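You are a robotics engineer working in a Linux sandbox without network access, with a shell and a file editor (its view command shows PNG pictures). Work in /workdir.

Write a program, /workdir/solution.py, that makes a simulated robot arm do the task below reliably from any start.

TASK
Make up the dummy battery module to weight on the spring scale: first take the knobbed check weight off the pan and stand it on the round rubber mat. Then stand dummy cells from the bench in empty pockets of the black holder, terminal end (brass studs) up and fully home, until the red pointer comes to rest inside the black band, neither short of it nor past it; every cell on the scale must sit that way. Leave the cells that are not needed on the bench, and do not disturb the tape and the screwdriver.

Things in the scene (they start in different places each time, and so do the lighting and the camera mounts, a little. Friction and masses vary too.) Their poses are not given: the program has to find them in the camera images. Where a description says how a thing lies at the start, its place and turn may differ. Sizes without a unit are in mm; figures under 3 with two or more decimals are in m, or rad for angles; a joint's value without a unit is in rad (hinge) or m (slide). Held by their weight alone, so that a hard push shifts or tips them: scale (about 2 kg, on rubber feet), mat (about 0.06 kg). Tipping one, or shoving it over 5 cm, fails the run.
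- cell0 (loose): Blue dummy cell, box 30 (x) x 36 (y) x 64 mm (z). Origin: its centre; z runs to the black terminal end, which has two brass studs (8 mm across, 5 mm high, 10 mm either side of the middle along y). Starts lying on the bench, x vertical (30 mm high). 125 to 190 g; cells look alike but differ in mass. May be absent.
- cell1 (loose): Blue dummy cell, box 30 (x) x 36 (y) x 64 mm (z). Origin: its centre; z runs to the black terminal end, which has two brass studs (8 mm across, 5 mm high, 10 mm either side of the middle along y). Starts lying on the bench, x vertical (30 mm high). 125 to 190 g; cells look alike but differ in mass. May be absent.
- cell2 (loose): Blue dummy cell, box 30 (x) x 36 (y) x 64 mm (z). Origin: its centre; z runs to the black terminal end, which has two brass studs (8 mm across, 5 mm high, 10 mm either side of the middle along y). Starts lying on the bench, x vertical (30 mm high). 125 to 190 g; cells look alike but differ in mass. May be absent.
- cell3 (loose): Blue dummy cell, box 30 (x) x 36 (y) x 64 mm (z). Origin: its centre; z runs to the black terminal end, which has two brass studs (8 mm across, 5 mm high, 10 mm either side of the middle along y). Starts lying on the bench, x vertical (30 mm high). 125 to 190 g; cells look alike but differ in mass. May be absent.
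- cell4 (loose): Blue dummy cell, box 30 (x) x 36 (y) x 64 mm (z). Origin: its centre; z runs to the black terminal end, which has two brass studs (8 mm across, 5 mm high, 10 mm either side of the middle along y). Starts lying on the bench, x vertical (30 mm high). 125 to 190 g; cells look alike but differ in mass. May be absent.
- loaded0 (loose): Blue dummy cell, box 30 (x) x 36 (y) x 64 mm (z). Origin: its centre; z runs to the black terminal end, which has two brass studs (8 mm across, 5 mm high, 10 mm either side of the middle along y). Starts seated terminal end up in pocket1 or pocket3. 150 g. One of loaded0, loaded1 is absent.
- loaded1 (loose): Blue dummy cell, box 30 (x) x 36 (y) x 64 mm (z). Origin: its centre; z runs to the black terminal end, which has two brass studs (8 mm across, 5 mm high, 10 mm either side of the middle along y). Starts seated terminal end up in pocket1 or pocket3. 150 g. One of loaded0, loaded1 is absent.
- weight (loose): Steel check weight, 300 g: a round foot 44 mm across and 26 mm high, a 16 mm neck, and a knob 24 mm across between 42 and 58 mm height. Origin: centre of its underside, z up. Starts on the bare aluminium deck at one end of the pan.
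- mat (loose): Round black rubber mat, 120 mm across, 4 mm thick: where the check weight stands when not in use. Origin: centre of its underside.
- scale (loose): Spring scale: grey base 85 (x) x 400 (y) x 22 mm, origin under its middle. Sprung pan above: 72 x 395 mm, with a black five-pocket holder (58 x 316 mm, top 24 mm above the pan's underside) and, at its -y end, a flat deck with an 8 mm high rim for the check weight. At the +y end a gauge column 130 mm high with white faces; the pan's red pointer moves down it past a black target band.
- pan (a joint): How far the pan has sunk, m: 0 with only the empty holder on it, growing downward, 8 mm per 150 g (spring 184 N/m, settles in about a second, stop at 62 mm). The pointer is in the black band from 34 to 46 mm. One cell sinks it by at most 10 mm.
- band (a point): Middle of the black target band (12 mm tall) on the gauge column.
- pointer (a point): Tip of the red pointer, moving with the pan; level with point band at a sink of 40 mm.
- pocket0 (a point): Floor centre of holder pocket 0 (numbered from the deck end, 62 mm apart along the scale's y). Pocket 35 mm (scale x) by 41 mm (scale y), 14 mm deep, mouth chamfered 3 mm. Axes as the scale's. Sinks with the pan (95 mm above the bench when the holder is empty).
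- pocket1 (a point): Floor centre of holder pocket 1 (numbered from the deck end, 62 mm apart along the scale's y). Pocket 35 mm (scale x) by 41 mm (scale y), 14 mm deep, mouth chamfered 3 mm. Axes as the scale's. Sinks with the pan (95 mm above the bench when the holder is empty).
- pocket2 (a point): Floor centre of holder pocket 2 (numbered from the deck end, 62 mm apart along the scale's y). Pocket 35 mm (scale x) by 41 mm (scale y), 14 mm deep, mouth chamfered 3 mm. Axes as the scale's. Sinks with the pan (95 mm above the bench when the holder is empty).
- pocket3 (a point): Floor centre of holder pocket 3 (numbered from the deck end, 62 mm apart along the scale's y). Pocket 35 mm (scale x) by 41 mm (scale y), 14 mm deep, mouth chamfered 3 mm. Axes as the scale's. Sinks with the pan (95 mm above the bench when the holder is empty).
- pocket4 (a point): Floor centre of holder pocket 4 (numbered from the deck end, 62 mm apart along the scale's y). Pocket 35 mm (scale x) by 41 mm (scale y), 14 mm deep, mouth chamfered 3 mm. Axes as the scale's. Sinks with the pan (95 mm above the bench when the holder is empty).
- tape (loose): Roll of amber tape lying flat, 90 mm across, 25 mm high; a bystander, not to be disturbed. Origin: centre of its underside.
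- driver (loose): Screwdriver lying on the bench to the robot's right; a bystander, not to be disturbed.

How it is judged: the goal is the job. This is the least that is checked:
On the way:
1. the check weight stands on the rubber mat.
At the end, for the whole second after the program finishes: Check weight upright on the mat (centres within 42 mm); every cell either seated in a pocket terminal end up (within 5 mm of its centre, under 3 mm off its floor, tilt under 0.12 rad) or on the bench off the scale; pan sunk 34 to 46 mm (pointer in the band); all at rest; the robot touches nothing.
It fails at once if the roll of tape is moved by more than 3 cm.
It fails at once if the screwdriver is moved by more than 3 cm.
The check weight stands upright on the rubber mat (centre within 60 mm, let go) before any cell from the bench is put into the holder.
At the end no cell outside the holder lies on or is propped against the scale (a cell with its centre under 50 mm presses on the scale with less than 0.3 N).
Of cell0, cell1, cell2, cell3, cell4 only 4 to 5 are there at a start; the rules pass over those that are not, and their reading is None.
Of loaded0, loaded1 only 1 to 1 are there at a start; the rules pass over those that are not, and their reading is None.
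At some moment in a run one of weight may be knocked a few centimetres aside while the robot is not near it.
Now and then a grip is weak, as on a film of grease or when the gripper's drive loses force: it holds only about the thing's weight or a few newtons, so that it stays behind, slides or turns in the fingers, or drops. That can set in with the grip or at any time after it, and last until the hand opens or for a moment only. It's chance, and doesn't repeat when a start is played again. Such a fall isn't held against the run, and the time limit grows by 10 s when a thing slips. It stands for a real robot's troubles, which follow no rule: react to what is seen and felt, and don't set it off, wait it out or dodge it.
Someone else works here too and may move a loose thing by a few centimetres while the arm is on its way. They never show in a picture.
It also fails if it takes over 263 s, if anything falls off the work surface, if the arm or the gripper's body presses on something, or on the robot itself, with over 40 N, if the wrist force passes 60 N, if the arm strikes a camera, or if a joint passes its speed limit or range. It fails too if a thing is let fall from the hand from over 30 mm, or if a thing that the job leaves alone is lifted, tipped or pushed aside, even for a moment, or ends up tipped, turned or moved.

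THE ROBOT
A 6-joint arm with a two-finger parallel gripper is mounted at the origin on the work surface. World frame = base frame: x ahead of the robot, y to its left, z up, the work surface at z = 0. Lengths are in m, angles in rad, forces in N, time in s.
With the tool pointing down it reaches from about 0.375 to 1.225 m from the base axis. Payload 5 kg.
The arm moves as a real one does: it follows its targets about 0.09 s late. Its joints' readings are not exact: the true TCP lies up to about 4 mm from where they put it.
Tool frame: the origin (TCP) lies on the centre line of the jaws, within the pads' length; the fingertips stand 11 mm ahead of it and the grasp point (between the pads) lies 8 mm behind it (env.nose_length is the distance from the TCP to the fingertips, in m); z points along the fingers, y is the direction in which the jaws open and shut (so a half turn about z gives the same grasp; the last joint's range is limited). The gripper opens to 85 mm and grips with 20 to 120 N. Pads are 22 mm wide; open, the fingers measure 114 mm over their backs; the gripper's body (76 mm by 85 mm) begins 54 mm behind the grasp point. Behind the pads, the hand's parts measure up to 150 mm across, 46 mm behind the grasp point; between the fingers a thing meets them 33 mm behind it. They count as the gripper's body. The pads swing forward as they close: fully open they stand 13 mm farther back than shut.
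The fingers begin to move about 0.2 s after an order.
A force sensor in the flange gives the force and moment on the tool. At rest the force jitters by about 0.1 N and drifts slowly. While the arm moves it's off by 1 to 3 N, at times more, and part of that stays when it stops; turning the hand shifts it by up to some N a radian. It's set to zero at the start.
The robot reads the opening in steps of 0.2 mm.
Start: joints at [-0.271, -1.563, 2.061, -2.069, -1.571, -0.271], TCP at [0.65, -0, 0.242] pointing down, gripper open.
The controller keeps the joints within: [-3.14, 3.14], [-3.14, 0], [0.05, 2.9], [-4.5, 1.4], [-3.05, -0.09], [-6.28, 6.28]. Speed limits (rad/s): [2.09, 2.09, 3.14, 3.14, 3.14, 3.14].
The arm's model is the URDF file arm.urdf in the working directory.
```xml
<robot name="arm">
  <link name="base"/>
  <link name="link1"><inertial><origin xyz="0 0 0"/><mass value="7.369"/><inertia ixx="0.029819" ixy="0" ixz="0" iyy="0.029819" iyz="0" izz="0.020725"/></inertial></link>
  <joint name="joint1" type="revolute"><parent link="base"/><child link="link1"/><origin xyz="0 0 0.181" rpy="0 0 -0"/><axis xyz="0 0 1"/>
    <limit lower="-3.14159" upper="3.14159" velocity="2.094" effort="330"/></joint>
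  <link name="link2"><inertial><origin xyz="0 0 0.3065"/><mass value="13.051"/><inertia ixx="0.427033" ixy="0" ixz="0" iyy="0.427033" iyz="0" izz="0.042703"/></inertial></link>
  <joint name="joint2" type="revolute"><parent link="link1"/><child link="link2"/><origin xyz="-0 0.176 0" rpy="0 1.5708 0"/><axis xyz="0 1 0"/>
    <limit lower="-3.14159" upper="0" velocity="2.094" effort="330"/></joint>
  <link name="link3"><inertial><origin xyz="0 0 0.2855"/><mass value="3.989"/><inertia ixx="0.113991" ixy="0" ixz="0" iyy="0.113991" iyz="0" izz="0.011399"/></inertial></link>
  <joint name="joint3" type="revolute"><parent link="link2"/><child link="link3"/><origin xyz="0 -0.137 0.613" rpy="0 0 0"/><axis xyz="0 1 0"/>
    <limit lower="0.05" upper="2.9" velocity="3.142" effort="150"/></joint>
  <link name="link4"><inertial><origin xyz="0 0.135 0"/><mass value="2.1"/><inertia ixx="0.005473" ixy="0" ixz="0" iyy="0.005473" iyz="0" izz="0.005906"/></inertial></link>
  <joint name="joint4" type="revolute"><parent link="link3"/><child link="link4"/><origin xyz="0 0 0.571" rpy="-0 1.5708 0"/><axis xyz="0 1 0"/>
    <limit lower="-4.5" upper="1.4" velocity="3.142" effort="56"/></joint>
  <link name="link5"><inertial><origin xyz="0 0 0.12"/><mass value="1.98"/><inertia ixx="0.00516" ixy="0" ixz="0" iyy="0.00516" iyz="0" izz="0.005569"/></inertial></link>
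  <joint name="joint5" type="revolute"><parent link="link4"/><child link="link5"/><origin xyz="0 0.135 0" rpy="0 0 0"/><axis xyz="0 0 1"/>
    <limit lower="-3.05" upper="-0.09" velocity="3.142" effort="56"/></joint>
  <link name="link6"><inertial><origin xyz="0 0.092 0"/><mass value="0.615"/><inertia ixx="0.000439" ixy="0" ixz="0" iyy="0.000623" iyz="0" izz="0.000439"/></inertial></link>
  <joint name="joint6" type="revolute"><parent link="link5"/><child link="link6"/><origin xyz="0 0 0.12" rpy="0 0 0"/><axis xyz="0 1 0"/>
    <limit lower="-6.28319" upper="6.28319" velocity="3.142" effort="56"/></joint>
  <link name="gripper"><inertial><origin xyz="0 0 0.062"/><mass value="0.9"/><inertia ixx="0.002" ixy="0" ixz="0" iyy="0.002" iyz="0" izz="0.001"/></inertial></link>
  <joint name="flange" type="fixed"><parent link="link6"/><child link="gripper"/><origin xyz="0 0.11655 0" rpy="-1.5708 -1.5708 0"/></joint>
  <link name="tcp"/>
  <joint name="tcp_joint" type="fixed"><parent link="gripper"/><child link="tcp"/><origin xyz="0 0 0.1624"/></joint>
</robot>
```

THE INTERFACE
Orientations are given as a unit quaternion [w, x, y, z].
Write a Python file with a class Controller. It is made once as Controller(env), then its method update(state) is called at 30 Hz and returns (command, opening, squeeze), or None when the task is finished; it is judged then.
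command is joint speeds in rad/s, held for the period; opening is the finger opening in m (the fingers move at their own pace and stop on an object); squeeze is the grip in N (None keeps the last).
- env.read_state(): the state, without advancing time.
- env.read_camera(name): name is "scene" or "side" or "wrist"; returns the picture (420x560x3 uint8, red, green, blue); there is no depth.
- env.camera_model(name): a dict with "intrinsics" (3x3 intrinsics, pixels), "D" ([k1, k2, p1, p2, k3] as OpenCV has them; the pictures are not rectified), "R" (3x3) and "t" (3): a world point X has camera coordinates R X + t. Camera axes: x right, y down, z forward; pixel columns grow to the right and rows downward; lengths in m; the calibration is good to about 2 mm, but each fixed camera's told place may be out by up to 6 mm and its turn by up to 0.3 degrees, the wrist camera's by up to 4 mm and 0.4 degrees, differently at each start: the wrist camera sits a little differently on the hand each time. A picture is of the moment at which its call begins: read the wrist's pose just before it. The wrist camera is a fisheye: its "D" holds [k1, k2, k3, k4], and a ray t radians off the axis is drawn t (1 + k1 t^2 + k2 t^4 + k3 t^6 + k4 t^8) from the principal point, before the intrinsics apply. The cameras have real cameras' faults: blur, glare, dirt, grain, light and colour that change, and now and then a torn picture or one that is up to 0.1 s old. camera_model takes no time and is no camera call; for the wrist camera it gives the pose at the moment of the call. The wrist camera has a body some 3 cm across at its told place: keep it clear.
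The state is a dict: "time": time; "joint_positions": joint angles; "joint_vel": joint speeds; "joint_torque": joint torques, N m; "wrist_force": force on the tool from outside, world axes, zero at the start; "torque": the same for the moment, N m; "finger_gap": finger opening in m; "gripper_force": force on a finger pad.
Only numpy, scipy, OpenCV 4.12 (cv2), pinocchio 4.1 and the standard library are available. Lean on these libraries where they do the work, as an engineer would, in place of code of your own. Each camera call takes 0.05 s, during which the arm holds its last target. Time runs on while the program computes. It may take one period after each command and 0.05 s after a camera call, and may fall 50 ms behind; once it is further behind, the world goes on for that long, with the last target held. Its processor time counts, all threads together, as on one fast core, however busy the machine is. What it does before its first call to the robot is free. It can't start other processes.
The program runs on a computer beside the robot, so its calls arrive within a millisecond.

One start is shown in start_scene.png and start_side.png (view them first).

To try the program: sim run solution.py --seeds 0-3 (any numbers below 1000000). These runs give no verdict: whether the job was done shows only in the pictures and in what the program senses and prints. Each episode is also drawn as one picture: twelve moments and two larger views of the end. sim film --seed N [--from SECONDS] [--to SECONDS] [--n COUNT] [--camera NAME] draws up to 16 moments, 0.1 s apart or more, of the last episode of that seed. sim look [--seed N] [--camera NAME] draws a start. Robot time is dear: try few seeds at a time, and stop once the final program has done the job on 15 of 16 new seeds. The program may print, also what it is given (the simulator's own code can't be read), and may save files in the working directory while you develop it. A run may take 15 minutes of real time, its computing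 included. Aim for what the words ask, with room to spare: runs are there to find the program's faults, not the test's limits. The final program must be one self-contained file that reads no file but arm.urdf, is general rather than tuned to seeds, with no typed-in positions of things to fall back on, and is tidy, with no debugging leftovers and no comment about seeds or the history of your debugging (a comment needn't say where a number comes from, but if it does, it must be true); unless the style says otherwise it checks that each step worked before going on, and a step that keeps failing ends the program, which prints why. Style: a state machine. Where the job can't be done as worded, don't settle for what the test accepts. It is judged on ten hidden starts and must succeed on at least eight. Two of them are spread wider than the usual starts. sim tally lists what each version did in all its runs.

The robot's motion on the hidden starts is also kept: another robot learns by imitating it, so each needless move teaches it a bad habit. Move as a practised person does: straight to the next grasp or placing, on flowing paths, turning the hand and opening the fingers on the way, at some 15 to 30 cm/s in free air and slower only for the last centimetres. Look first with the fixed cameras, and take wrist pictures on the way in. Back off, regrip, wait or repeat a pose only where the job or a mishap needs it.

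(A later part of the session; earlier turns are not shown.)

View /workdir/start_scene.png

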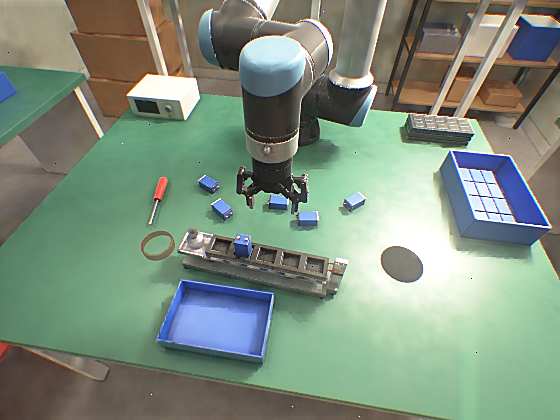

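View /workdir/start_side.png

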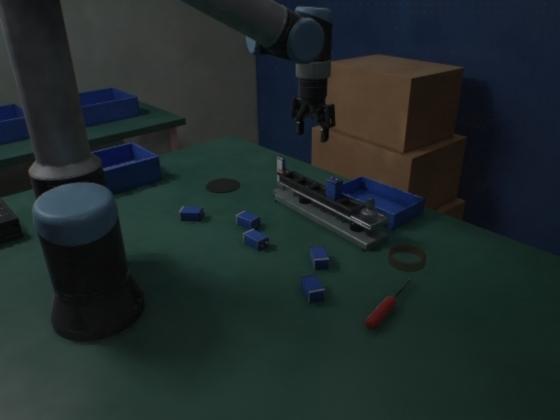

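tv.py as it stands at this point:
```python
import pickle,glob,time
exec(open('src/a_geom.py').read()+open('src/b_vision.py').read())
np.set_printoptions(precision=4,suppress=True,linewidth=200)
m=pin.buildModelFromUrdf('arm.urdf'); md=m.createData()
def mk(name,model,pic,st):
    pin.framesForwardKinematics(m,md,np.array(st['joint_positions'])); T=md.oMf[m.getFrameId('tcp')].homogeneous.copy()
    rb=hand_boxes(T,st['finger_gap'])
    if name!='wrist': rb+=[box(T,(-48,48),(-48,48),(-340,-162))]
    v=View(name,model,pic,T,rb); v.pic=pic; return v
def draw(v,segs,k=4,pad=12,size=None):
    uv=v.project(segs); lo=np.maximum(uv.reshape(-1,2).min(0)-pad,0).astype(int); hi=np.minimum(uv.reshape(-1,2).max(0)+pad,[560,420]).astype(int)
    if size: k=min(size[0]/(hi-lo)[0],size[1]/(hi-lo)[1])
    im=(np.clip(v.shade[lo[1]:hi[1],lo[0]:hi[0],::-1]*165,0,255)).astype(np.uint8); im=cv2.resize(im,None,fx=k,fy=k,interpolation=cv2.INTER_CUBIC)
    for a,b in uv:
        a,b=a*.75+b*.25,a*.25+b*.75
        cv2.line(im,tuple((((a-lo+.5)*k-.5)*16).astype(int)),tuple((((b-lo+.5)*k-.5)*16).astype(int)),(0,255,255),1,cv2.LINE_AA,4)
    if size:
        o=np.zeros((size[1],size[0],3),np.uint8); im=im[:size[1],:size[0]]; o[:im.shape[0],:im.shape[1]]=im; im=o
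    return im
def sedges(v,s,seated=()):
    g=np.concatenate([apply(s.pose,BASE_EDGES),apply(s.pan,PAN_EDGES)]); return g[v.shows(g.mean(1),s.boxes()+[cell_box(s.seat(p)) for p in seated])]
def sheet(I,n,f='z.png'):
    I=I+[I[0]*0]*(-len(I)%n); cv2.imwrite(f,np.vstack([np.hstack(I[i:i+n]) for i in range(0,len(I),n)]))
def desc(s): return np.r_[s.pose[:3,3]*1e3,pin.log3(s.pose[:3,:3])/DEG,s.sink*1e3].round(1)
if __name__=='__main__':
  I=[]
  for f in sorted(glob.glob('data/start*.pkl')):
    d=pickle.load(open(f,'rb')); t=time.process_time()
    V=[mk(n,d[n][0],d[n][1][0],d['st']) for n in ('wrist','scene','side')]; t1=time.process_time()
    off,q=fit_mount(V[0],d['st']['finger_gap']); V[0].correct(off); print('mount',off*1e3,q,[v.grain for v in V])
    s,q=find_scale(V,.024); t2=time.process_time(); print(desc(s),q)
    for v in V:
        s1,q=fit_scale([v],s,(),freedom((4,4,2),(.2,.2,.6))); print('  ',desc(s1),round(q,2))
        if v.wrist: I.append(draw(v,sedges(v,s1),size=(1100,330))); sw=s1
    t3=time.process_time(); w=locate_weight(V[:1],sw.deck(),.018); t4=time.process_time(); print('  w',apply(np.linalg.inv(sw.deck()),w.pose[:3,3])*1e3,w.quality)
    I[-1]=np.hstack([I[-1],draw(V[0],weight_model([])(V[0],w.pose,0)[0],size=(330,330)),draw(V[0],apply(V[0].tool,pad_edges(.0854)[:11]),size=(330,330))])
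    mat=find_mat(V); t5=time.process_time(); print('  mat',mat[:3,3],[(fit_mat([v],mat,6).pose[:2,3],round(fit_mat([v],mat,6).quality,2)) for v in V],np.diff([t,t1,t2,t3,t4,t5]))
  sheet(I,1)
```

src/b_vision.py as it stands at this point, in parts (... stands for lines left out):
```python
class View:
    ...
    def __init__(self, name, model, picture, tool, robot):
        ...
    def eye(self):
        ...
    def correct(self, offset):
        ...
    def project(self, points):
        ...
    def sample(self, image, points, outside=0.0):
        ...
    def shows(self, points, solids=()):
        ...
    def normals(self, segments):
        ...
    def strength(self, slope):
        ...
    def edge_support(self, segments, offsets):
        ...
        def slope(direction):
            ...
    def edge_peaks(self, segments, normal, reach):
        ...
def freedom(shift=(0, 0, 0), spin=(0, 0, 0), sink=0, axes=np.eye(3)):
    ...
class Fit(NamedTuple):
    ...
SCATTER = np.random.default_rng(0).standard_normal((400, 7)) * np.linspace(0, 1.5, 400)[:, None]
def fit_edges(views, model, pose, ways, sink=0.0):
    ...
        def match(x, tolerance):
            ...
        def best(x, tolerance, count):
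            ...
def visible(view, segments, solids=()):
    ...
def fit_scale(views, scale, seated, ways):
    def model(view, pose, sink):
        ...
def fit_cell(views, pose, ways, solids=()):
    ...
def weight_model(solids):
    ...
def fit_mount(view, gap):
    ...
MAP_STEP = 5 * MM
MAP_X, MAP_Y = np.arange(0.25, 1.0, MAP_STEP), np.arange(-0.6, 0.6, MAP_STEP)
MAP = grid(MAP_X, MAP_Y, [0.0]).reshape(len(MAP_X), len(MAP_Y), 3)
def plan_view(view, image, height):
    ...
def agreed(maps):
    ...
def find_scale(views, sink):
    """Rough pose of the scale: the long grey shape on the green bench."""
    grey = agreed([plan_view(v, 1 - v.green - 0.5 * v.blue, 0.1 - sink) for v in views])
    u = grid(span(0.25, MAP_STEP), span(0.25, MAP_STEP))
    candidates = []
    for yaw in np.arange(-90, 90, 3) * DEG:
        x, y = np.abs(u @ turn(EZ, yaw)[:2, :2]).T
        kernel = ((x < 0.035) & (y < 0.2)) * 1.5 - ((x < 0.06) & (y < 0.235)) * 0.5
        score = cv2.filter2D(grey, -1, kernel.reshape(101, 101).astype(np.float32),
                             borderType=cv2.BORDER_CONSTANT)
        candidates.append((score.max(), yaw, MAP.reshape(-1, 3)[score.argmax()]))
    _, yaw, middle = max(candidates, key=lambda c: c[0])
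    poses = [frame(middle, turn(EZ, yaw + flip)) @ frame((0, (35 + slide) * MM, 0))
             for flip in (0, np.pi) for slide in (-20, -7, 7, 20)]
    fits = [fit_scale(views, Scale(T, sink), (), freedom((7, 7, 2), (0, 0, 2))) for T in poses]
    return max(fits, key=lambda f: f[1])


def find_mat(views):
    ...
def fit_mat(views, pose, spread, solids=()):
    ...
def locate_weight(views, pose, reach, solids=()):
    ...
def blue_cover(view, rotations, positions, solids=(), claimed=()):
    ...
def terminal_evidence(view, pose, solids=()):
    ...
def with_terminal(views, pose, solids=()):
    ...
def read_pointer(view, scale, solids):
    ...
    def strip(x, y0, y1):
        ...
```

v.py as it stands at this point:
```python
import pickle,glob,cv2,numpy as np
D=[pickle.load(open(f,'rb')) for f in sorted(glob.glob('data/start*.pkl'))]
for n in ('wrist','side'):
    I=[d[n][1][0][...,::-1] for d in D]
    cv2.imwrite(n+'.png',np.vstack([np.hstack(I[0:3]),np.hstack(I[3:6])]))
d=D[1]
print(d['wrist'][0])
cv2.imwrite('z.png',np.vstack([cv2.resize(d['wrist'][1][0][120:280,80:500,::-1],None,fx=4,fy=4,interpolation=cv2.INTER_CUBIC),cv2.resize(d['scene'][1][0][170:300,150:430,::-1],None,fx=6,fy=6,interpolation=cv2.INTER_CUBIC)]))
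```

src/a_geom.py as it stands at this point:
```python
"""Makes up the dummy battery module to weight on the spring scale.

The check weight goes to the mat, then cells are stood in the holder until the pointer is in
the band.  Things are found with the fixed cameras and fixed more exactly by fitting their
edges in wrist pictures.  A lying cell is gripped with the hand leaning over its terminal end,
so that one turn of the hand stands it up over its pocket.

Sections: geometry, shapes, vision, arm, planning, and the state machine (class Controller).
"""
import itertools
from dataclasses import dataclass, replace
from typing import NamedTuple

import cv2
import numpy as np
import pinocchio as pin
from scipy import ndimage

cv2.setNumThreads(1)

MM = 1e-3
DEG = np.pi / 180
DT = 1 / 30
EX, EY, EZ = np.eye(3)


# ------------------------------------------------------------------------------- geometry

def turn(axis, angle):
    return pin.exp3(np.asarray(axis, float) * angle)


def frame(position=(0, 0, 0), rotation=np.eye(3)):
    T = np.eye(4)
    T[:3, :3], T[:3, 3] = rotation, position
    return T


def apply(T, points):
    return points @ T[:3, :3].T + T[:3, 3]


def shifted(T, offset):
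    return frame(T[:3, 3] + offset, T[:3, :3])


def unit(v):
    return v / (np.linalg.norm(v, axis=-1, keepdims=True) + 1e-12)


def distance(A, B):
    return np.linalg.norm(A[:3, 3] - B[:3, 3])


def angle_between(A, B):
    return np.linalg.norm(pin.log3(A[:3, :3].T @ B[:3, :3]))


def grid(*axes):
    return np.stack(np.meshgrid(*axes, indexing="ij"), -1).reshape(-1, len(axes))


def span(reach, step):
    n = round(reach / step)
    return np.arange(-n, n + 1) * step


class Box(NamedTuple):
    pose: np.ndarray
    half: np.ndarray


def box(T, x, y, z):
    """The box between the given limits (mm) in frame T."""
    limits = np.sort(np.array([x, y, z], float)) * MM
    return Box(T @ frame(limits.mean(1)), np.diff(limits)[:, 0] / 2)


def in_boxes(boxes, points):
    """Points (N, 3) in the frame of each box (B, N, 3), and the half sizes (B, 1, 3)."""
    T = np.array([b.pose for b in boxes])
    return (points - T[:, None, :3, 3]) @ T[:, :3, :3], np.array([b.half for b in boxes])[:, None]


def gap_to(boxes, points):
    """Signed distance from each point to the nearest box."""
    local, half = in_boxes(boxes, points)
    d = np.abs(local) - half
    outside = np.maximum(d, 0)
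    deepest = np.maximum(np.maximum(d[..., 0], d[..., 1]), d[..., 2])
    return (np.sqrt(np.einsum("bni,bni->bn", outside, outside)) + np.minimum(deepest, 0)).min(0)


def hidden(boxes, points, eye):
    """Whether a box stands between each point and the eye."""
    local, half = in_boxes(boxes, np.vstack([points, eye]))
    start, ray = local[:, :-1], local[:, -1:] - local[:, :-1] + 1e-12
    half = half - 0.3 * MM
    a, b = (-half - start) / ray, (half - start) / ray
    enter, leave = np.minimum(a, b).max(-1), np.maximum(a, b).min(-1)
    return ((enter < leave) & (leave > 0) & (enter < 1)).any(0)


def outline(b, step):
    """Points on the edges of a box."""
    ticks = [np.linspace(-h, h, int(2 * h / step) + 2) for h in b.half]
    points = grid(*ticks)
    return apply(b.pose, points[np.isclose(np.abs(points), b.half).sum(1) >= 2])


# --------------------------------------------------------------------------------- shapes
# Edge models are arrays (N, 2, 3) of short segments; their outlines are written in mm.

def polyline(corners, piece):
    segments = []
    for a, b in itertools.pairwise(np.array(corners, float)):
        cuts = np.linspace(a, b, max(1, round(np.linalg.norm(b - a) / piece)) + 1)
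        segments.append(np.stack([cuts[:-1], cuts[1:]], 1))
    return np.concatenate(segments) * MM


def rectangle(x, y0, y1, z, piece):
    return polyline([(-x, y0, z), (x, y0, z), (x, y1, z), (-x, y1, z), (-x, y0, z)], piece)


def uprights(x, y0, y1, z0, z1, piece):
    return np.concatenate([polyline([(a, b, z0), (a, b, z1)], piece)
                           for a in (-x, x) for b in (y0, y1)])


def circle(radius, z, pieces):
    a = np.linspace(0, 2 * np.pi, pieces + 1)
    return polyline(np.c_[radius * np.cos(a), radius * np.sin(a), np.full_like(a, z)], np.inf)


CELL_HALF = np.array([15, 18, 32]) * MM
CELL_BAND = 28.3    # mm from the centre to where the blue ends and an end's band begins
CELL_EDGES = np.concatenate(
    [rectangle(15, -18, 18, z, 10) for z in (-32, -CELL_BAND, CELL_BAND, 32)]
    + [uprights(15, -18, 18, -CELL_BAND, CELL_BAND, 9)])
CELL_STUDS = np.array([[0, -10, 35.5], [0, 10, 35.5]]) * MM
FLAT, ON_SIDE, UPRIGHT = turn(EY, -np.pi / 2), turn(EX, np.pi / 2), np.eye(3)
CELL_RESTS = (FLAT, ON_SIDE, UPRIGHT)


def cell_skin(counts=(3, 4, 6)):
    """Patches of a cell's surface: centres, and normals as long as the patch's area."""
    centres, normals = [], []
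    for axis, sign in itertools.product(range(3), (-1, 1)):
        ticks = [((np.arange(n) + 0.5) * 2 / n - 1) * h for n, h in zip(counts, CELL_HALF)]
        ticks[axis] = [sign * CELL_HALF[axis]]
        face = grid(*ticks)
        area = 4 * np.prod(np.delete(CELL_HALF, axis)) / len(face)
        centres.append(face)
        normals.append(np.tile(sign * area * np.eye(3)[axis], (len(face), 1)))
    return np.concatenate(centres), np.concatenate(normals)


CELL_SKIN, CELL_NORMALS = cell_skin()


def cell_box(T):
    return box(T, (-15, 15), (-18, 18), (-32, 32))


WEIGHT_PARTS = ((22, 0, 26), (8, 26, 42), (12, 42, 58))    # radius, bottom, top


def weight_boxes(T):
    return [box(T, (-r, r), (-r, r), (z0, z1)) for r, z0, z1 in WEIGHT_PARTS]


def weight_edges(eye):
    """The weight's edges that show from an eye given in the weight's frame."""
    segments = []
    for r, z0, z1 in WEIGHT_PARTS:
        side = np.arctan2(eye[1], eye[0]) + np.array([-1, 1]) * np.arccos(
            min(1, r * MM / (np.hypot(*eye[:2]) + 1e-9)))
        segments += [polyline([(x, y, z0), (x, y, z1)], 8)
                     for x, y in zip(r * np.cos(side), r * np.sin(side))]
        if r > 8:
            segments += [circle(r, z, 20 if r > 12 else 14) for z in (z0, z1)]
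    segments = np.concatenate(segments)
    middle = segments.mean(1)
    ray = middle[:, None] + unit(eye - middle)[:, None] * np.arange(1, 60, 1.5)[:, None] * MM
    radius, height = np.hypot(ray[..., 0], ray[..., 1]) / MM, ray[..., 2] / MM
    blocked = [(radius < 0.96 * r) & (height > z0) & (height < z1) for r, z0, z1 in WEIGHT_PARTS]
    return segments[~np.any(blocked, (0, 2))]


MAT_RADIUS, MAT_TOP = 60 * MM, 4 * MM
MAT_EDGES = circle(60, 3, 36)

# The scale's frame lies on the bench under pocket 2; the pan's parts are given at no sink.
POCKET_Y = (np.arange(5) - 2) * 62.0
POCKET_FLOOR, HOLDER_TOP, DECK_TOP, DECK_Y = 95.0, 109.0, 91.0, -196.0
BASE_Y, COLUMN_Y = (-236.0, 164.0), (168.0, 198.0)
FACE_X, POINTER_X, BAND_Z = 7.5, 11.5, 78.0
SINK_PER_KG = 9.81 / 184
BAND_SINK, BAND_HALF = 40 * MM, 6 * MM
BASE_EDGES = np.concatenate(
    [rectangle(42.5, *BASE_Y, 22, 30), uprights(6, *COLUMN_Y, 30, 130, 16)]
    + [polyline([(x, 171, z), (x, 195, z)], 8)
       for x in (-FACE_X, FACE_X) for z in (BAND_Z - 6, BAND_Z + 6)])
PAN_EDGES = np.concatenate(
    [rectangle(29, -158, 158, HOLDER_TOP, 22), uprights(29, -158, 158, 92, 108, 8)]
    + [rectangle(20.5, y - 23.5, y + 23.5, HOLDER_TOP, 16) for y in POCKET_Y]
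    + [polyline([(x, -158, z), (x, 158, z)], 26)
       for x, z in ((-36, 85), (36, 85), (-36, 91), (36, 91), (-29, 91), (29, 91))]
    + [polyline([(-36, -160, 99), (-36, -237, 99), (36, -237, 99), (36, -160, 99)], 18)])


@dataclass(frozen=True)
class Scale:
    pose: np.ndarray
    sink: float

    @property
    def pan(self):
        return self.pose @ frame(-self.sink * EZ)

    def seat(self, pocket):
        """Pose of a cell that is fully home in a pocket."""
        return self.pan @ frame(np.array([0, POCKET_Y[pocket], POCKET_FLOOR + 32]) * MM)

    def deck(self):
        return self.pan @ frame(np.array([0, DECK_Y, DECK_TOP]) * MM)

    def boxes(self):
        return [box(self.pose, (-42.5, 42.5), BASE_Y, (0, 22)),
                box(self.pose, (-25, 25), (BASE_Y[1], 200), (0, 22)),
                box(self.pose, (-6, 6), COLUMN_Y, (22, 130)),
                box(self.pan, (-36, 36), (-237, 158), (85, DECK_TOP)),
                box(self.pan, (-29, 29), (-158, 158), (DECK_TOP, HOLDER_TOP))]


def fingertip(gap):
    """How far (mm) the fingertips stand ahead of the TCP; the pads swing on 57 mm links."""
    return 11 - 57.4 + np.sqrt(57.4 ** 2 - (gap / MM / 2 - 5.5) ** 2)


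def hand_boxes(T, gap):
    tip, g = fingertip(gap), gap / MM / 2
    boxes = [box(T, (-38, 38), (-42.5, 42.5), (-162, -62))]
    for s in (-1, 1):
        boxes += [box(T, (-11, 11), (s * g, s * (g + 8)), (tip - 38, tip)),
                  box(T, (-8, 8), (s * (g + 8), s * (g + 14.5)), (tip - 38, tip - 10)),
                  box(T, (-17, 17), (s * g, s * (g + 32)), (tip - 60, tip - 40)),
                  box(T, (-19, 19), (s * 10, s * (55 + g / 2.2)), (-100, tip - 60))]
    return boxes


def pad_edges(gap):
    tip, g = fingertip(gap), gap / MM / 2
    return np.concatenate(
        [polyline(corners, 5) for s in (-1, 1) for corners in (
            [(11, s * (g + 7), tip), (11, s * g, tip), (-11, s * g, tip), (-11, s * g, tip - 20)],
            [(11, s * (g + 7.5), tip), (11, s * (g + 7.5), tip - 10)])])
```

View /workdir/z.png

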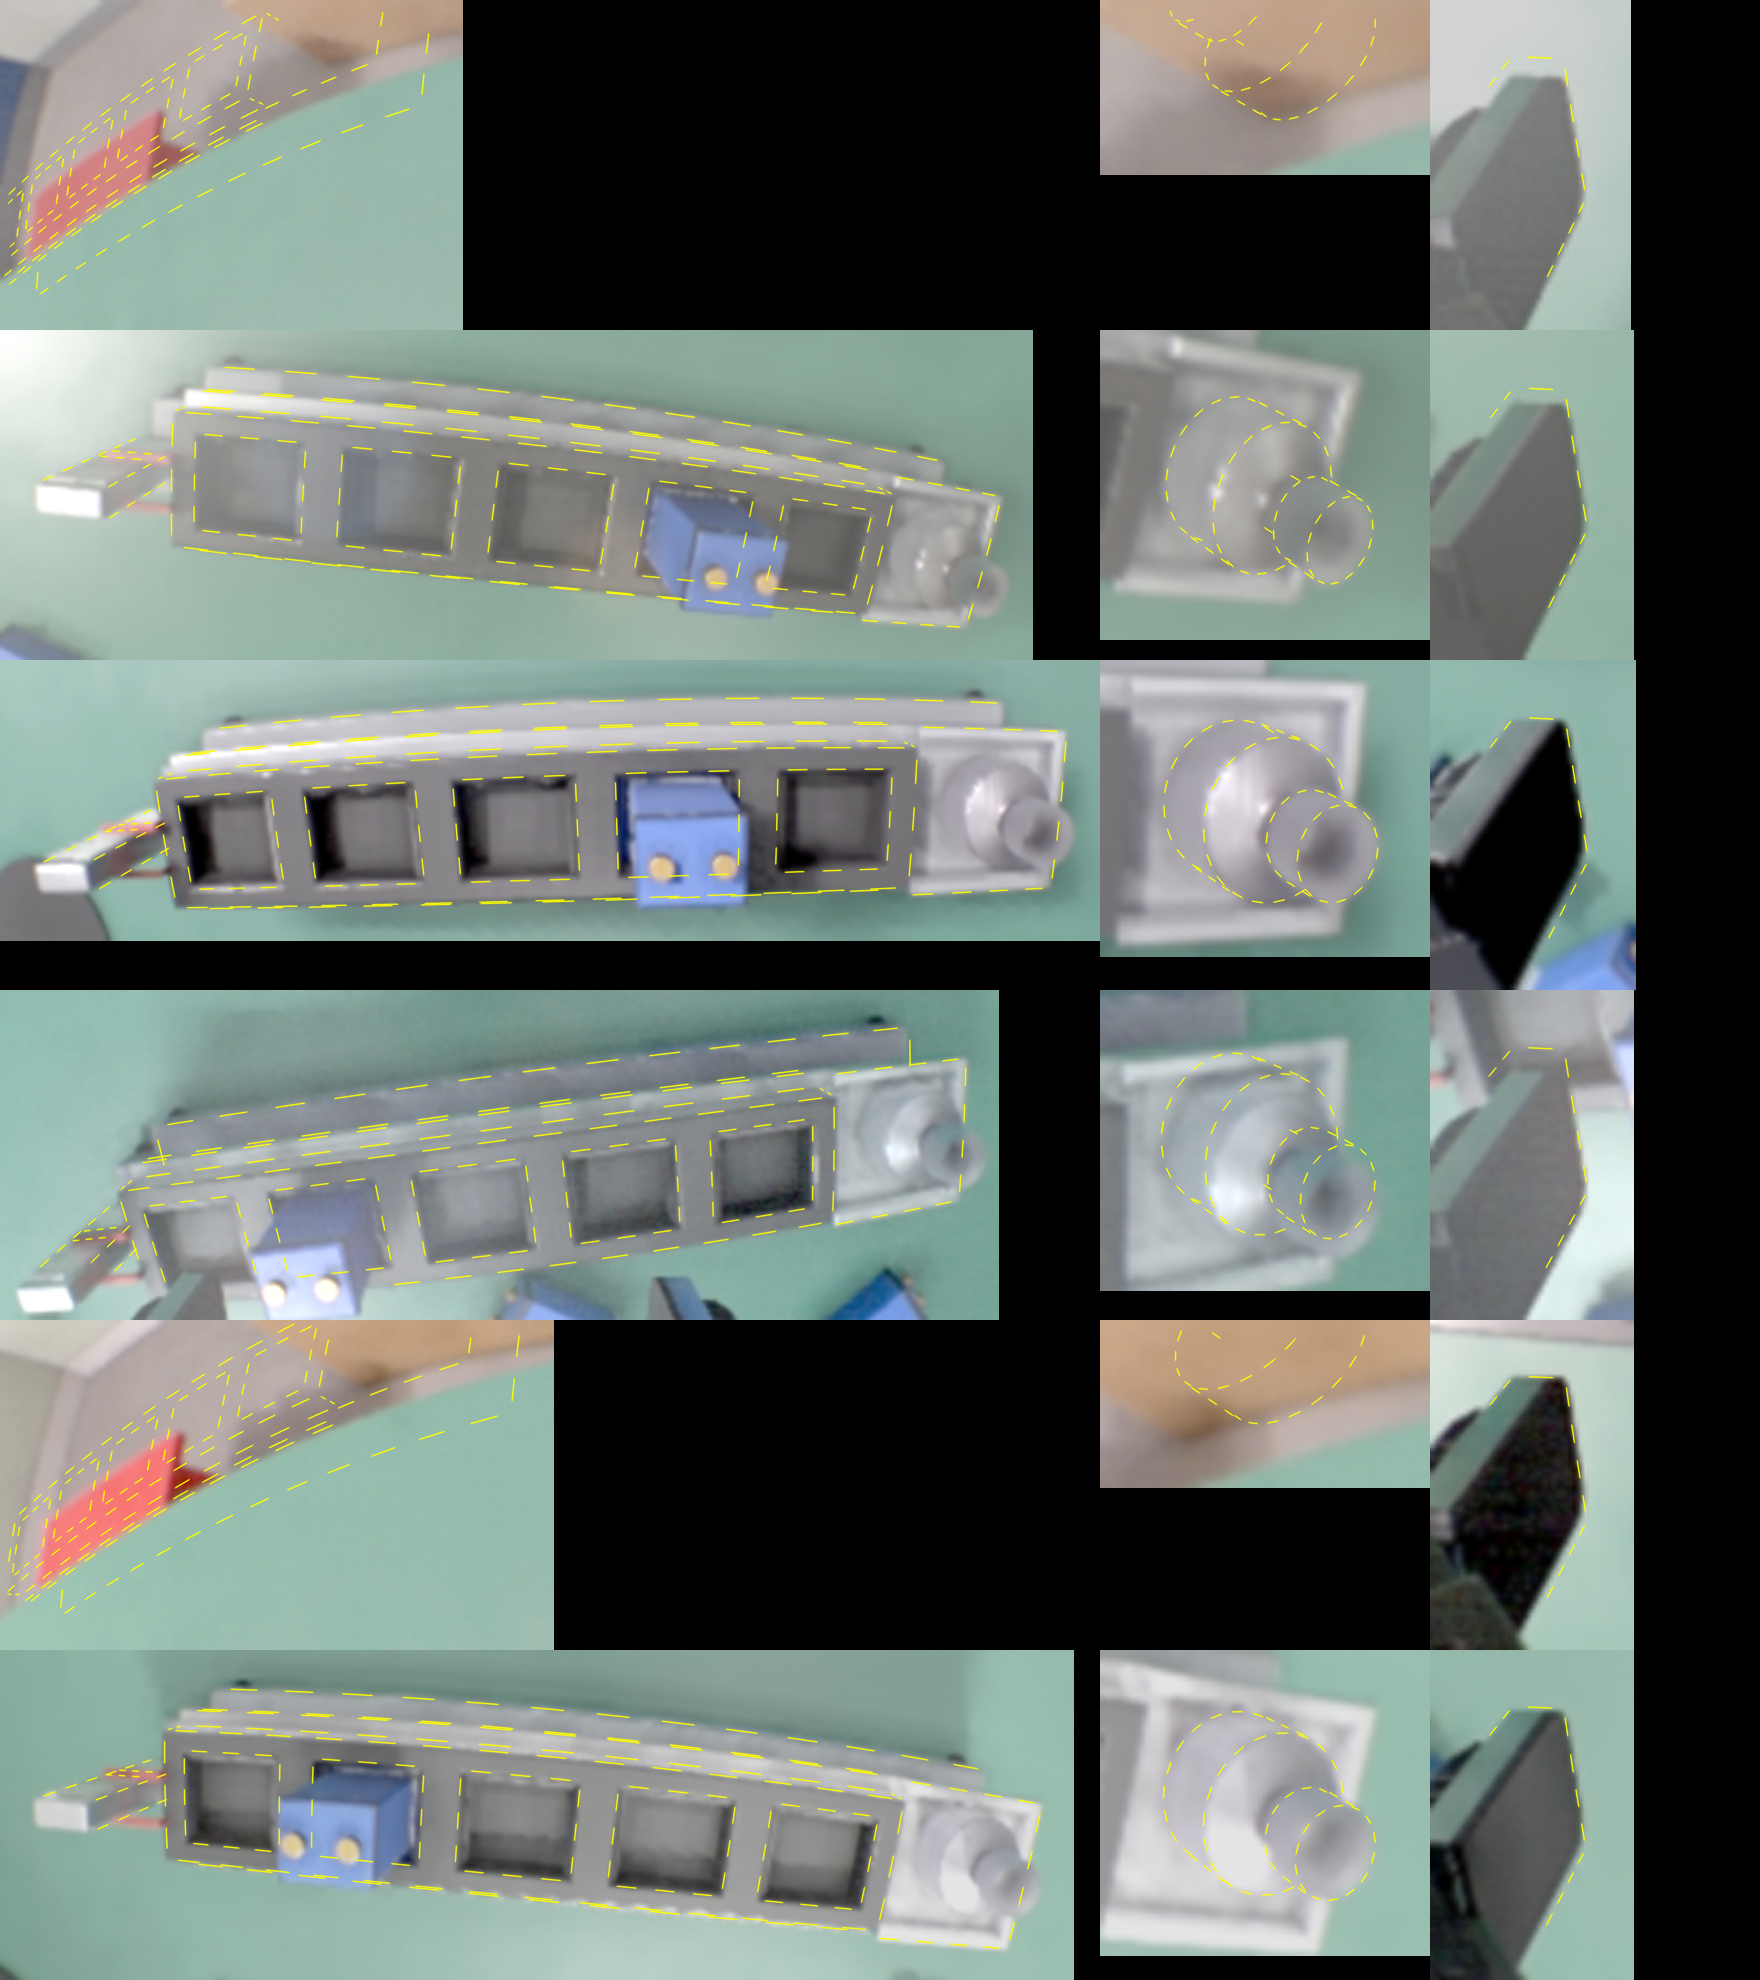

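```bash
cd /workdir; python3 - <<'E'
s=open('src/b_vision.py').read()
s=s.replace("""        kernel = ((x < 0.035) & (y < 0.2)) * 1.5 - ((x < 0.06) & (y < 0.235)) * 0.5
        score = cv2.filter2D(grey, -1, kernel.reshape(101, 101).astype(np.float32),
                             borderType=cv2.BORDER_CONSTANT)
""","""        body = (x < 0.035) & (y < 0.2)
        around = (x < 0.07) & (y < 0.245) & ~body
        kernel = (body / body.sum() - around / around.sum()).reshape(101, 101)
        score = cv2.filter2D(grey, -1, kernel, borderType=cv2.BORDER_REPLICATE)
""")
open('src/b_vision.py','w').write(s)
E
cat > t2.py <<'E'
from tv import *
import tv
D=[pickle.load(open(f,'rb')) for f in sorted(glob.glob('data/start*.pkl'))]
V=[mk('wrist',d['wrist'][0],d['wrist'][1][0],d['st']) for d in D]
for hw in (9.5,10,10.5,11):
 for dt in (-2,-1,0):
  def pe(gap):
    tip, g = fingertip(gap)+dt, gap / MM / 2
    return np.concatenate([polyline(c, 5) for s in (-1, 1) for c in ([(hw, s * (g + 7), tip), (hw, s * g, tip), (-hw, s * g, tip), (-hw, s * g, tip - 20)],[(hw, s * (g + 7.5), tip), (hw, s * (g + 7.5), tip - 10)])])
  tv.pad_edges=pe
  r=[fit_mount(v,.0854) for v in V]; o=np.array([a for a,b in r])*1e3
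  print(hw,dt,o.mean(0).round(1),o.std(0).round(1),np.round([b for a,b in r],2))
E
OMP_NUM_THREADS=1 python3 t2.py; python3 tv.py | grep -A1 mount
```

```text
9.5 -2 [ 0.5 -1.5 -2.1] [1.3 2.1 1.4] [0.92 0.91 0.94 0.9  0.9  0.93]
9.5 -1 [ 0.5 -1.8 -1.2] [1.3 2.1 1.4] [0.92 0.92 0.94 0.9  0.91 0.94]
9.5 0 [ 0.5 -2.1 -0.3] [1.3 2.1 1.4] [0.92 0.92 0.94 0.9  0.91 0.94]
10 -2 [ 0.4 -1.8 -1.9] [1.3 2.1 1.4] [0.94 0.95 0.95 0.91 0.95 0.96]
10 -1 [ 0.5 -2.  -1.1] [1.3 2.1 1.4] [0.94 0.95 0.95 0.91 0.94 0.96]
10 0 [ 0.5 -2.3 -0.2] [1.3 2.1 1.4] [0.94 0.95 0.95 0.91 0.95 0.96]
10.5 -2 [ 0.5 -1.9 -1.8] [1.3 2.  1.3] [0.88 0.9  0.87 0.88 0.89 0.89]
10.5 -1 [ 0.5 -2.2 -0.9] [1.3 2.  1.3] [0.88 0.9  0.87 0.89 0.89 0.89]
10.5 0 [ 0.5 -2.5 -0.1] [1.3 2.  1.3] [0.87 0.89 0.87 0.88 0.89 0.89]
11 -2 [ 0.4 -1.8 -1.8] [1.3 1.4 1.3] [0.72 0.75 0.76 0.81 0.79 0.77]
11 -1 [ 0.4 -2.  -0.9] [1.3 1.4 1.3] [0.72 0.75 0.76 0.8  0.79 0.78]
11 0 [ 0.5 -2.1 -0.1] [1.3 1.4 1.3] [0.72 0.75 0.78 0.68 0.78 0.78]
mount [-0.8621 -3.0854  1.0806] 0.7148336423272734 [0.003844618797302246, 0.013119339942932129, 0.0013165473937988281]
[660.4 -22.9  -1.3   0.   -0.   -7.1  24. ] 0.677343764296145
--
mount [-0.0389 -3.5573 -1.1327] 0.7489377975964916 [0.0023802518844604492, 0.002597212791442871, 0.001877427101135254]
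[646.1 -44.8   2.    0.   -0.   -6.2  24. ] 0.7200392508375043
--
mount [ 0.4535 -3.1579  1.7995] 0.7803333046237667 [0.0028868913650512695, 0.002095460891723633, 0.0029016733169555664]
[650.7  27.9   0.2   0.    0.    1.8  24. ] 0.7105143814151286
--
mount [ 3.2479 -1.6296  0.2493] 0.678173770647033 [0.006260871887207031, 0.0025963783264160156, 0.0015465021133422852]
[605.8  -5.3  -3.4   0.    0.    7.8  24. ] 0.6927134937985222
--
mount [-0.4408  0.2886 -0.4513] 0.7853835240124132 [0.0039490461349487305, 0.018690943717956543, 0.0009310245513916016]
[623.3  60.   -0.8   0.   -0.   -2.9  24. ] 0.7089724703627951
--
mount [ 0.3822 -1.175  -2.104 ] 0.7821579166183361 [0.0030869245529174805, 0.0024448633193969727, 0.006853342056274414]
[656.3  19.3  -2.    0.   -0.   -6.   24. ] 0.6860838316834754
```

```bash
cd /workdir; python3 - <<'E'
s=open('src/a_geom.py').read()
s=s.replace("[(11, s * (g + 7), tip), (11, s * g, tip), (-11, s * g, tip), (-11, s * g, tip - 20)]","[(10, s * (g + 7), tip), (10, s * g, tip), (-10, s * g, tip), (-10, s * g, tip - 20)]").replace("[(11, s * (g + 7.5), tip), (11, s * (g + 7.5), tip - 10)]","[(10, s * (g + 7.5), tip), (10, s * (g + 7.5), tip - 10)]")
open('src/a_geom.py','w').write(s)
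E
cat > src/c_cells.py <<'E'

def cell_cover(views, pose, solids=(), claimed=()):
    """How well a cell pose agrees with the blue in the worst view that shows it, -1 to 1;
    None if no view does."""
    shares = []
    for view in views:
        area = np.maximum(CELL_NORMALS @ pose[:3, :3].T @ unit(view.eye - pose[:3, 3]), 0)
        points = apply(pose, CELL_SKIN)
        shown = area * view.shows(points, [*solids, *claimed])
        if shown.sum() > 0.3 * area.sum():
            shares.append(view.sample(2 * view.blue - 1, points) @ shown / shown.sum())
    return min(shares, default=None)


def search_cell(views, trials, ways, solids, claimed=(), keep=3):
    """The best cell pose among trials of (rotations, positions), refined on its edges."""
    poses = []
    for rotations, positions in trials:
        cover = sum(blue_cover(view, rotations, positions, solids, claimed) for view in views)
        for k in np.argsort(-cover.max(1))[:keep]:
            poses.append(frame(positions[cover[k].argmax()], rotations[k]))
    fits = [fit_cell(views, T, ways, [*solids, *claimed]) for T in poses]
    return max(fits, key=lambda fit: fit.quality + (cell_cover(views, fit.pose, solids, claimed) or 0) / 2)


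def half_height(R):
    return np.abs(R[2]) @ CELL_HALF


def resting_trials(spot, rests, reach, step):
    """Trials for a cell resting on the level of a spot, within a distance of it."""
    around = grid(span(reach, step), span(reach, step), [0.0])
    return [([turn(EZ, yaw) @ R for yaw in np.arange(0, 180, 12) * DEG], spot + around + half_height(R) * EZ)
            for R in rests]


def askew_trials(centre, reach, step):
    """Trials for a cell in any attitude."""
    rotations = [turn(EZ, yaw * DEG) @ turn(EY, pitch * DEG) @ turn(EZ, roll * DEG)
                 for pitch in (15, 35, 55, 78) for roll in range(0, 180, 30)
                 for yaw in range(0, 360, 45 if pitch < 30 else 24)]
    return [(rotations, centre + grid(*[span(reach, step)] * 3))]


SLIDING = freedom((2.5, 2.5, 1), (0, 0, 4))
TUMBLING = freedom((3, 3, 3), (7, 7, 7))


def without_trays(view):
    """The view's blue without the patches that are far too big for cells."""
    count, labels, stats, _ = cv2.connectedComponentsWithStats((view.blue > 0.5).astype(np.uint8))
    cell_pixels = (view.K[0, 0] * 0.05 / np.linalg.norm(view.eye - MAP.mean((0, 1)))) ** 2
    return view.blue * (stats[:, cv2.CC_STAT_AREA] < 3.5 * cell_pixels)[labels]


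def blue_spots(maps):
    """Bench points, best first, around which the maps agree on a cell's worth of blue."""
    blue = ndimage.gaussian_filter(agreed(maps), 2.5)
    peak = (blue == ndimage.maximum_filter(blue, 7)) & (blue > 0.3)
    return MAP[peak][np.argsort(-blue[peak])]


def find_clutter(views, known):
    """Boxes around whatever else stands on the bench: tape, screwdriver, trays."""
    other = np.nan_to_num(np.min([plan_view(v, 1 - v.green, 0.012) for v in views], 0)) > 0.6
    labels, count = ndimage.label(ndimage.binary_closing(other, iterations=2))
    boxes = []
    for label in range(1, count + 1):
        points = MAP[labels == label]
        if len(points) < 12 or gap_to(known, points).min() < 0.012:
            continue
        centre, (length, width), yaw = cv2.minAreaRect(points[:, :2].astype(np.float32))
        height = 0.028 if min(length, width) < 0.13 else 0.09
        boxes.append(Box(frame((*centre, height / 2), turn(EZ, yaw * DEG)),
                         np.array([length, width, height]) / 2))
    return boxes

E
cat > t3.py <<'E'
from tv import *
exec(open('src/c_cells.py').read())
I=[]
for f in sorted(glob.glob('data/start*.pkl')):
    d=pickle.load(open(f,'rb'))
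    V=[mk(n,d[n][0],d[n][1][0],d['st']) for n in ('wrist','scene','side')]
    off,q=fit_mount(V[0],d['st']['finger_gap']); V[0].correct(off)
    s,q=find_scale(V,.024); s,q=fit_scale(V[:1],s,(),freedom((3,3,1),(0,0,.6)))
    for v in V[1:]:
        s1,q=fit_scale([v],s,(),freedom((5,5,4))); v.correct(v.R@(s.pose[:3,3]-s1.pose[:3,3]))
    print([round(cell_cover(V,s.seat(p),s.boxes()),2) for p in range(5)])
    seated=[p for p in range(5) if cell_cover(V,s.seat(p),s.boxes())>.3]
    t=time.process_time()
    sp=blue_spots([plan_view(v,without_trays(v),.018) for v in V[1:]]); cells=[]
    sol=s.boxes()+[cell_box(s.seat(p)) for p in seated]
    for p in sp:
        fit=search_cell(V,resting_trials(p,[FLAT],.012,.004),SLIDING,sol,[cell_box(c) for c in cells],2)
        T=with_terminal(V,fit.pose,sol); cov=cell_cover(V,T,sol,[cell_box(c) for c in cells])
        print(p,T[:3,3],round(fit.quality,2),cov,np.round([terminal_evidence(v,T,sol) for v in V],2))
        cells.append(T)
    print(time.process_time()-t)
    cl=find_clutter(V[1:],sol+[cell_box(c) for c in cells]); print([(b.pose[:2,3].round(2),b.half.round(3)) for b in cl])
    for v in V[1:]: I.append(draw(v,np.concatenate([apply(T,CELL_EDGES[CELL_EDGES[:,0,2]>.03]) for T in cells]+[apply(T,uprights(15,-18,18,-30,30,20)) for T in cells]),size=(900,330)))
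sheet(I,2)
E
OMP_NUM_THREADS=1 python3 t3.py
```

View /workdir/z.png

```text
[np.float64(-1.0), np.float64(-1.0), np.float64(-1.0), np.float64(0.79), np.float64(-1.0)]
[ 0.495 -0.155  0.   ] [ 0.4918 -0.1549  0.0151] 0.77 0.7476675768989288 [0.22 0.69 0.37]
[ 0.465 -0.25   0.   ] [ 0.4645 -0.2577  0.015 ] 0.72 0.8236989303518615 [0.05 0.38 0.28]
Traceback (most recent call last):
  File "/workdir/t3.py", line 17, in <module>
    fit=search_cell(V,resting_trials(p,[FLAT],.012,.004),SLIDING,sol,[cell_box(c) for c in cells],2)
  File "<string>", line 22, in search_cell
  File "<string>", line 444, in fit_cell
  File "<string>", line 383, in fit_edges
  File "<string>", line 313, in normals
  File "<string>", line 294, in project
TypeError: 'NoneType' object is not subscriptable
```

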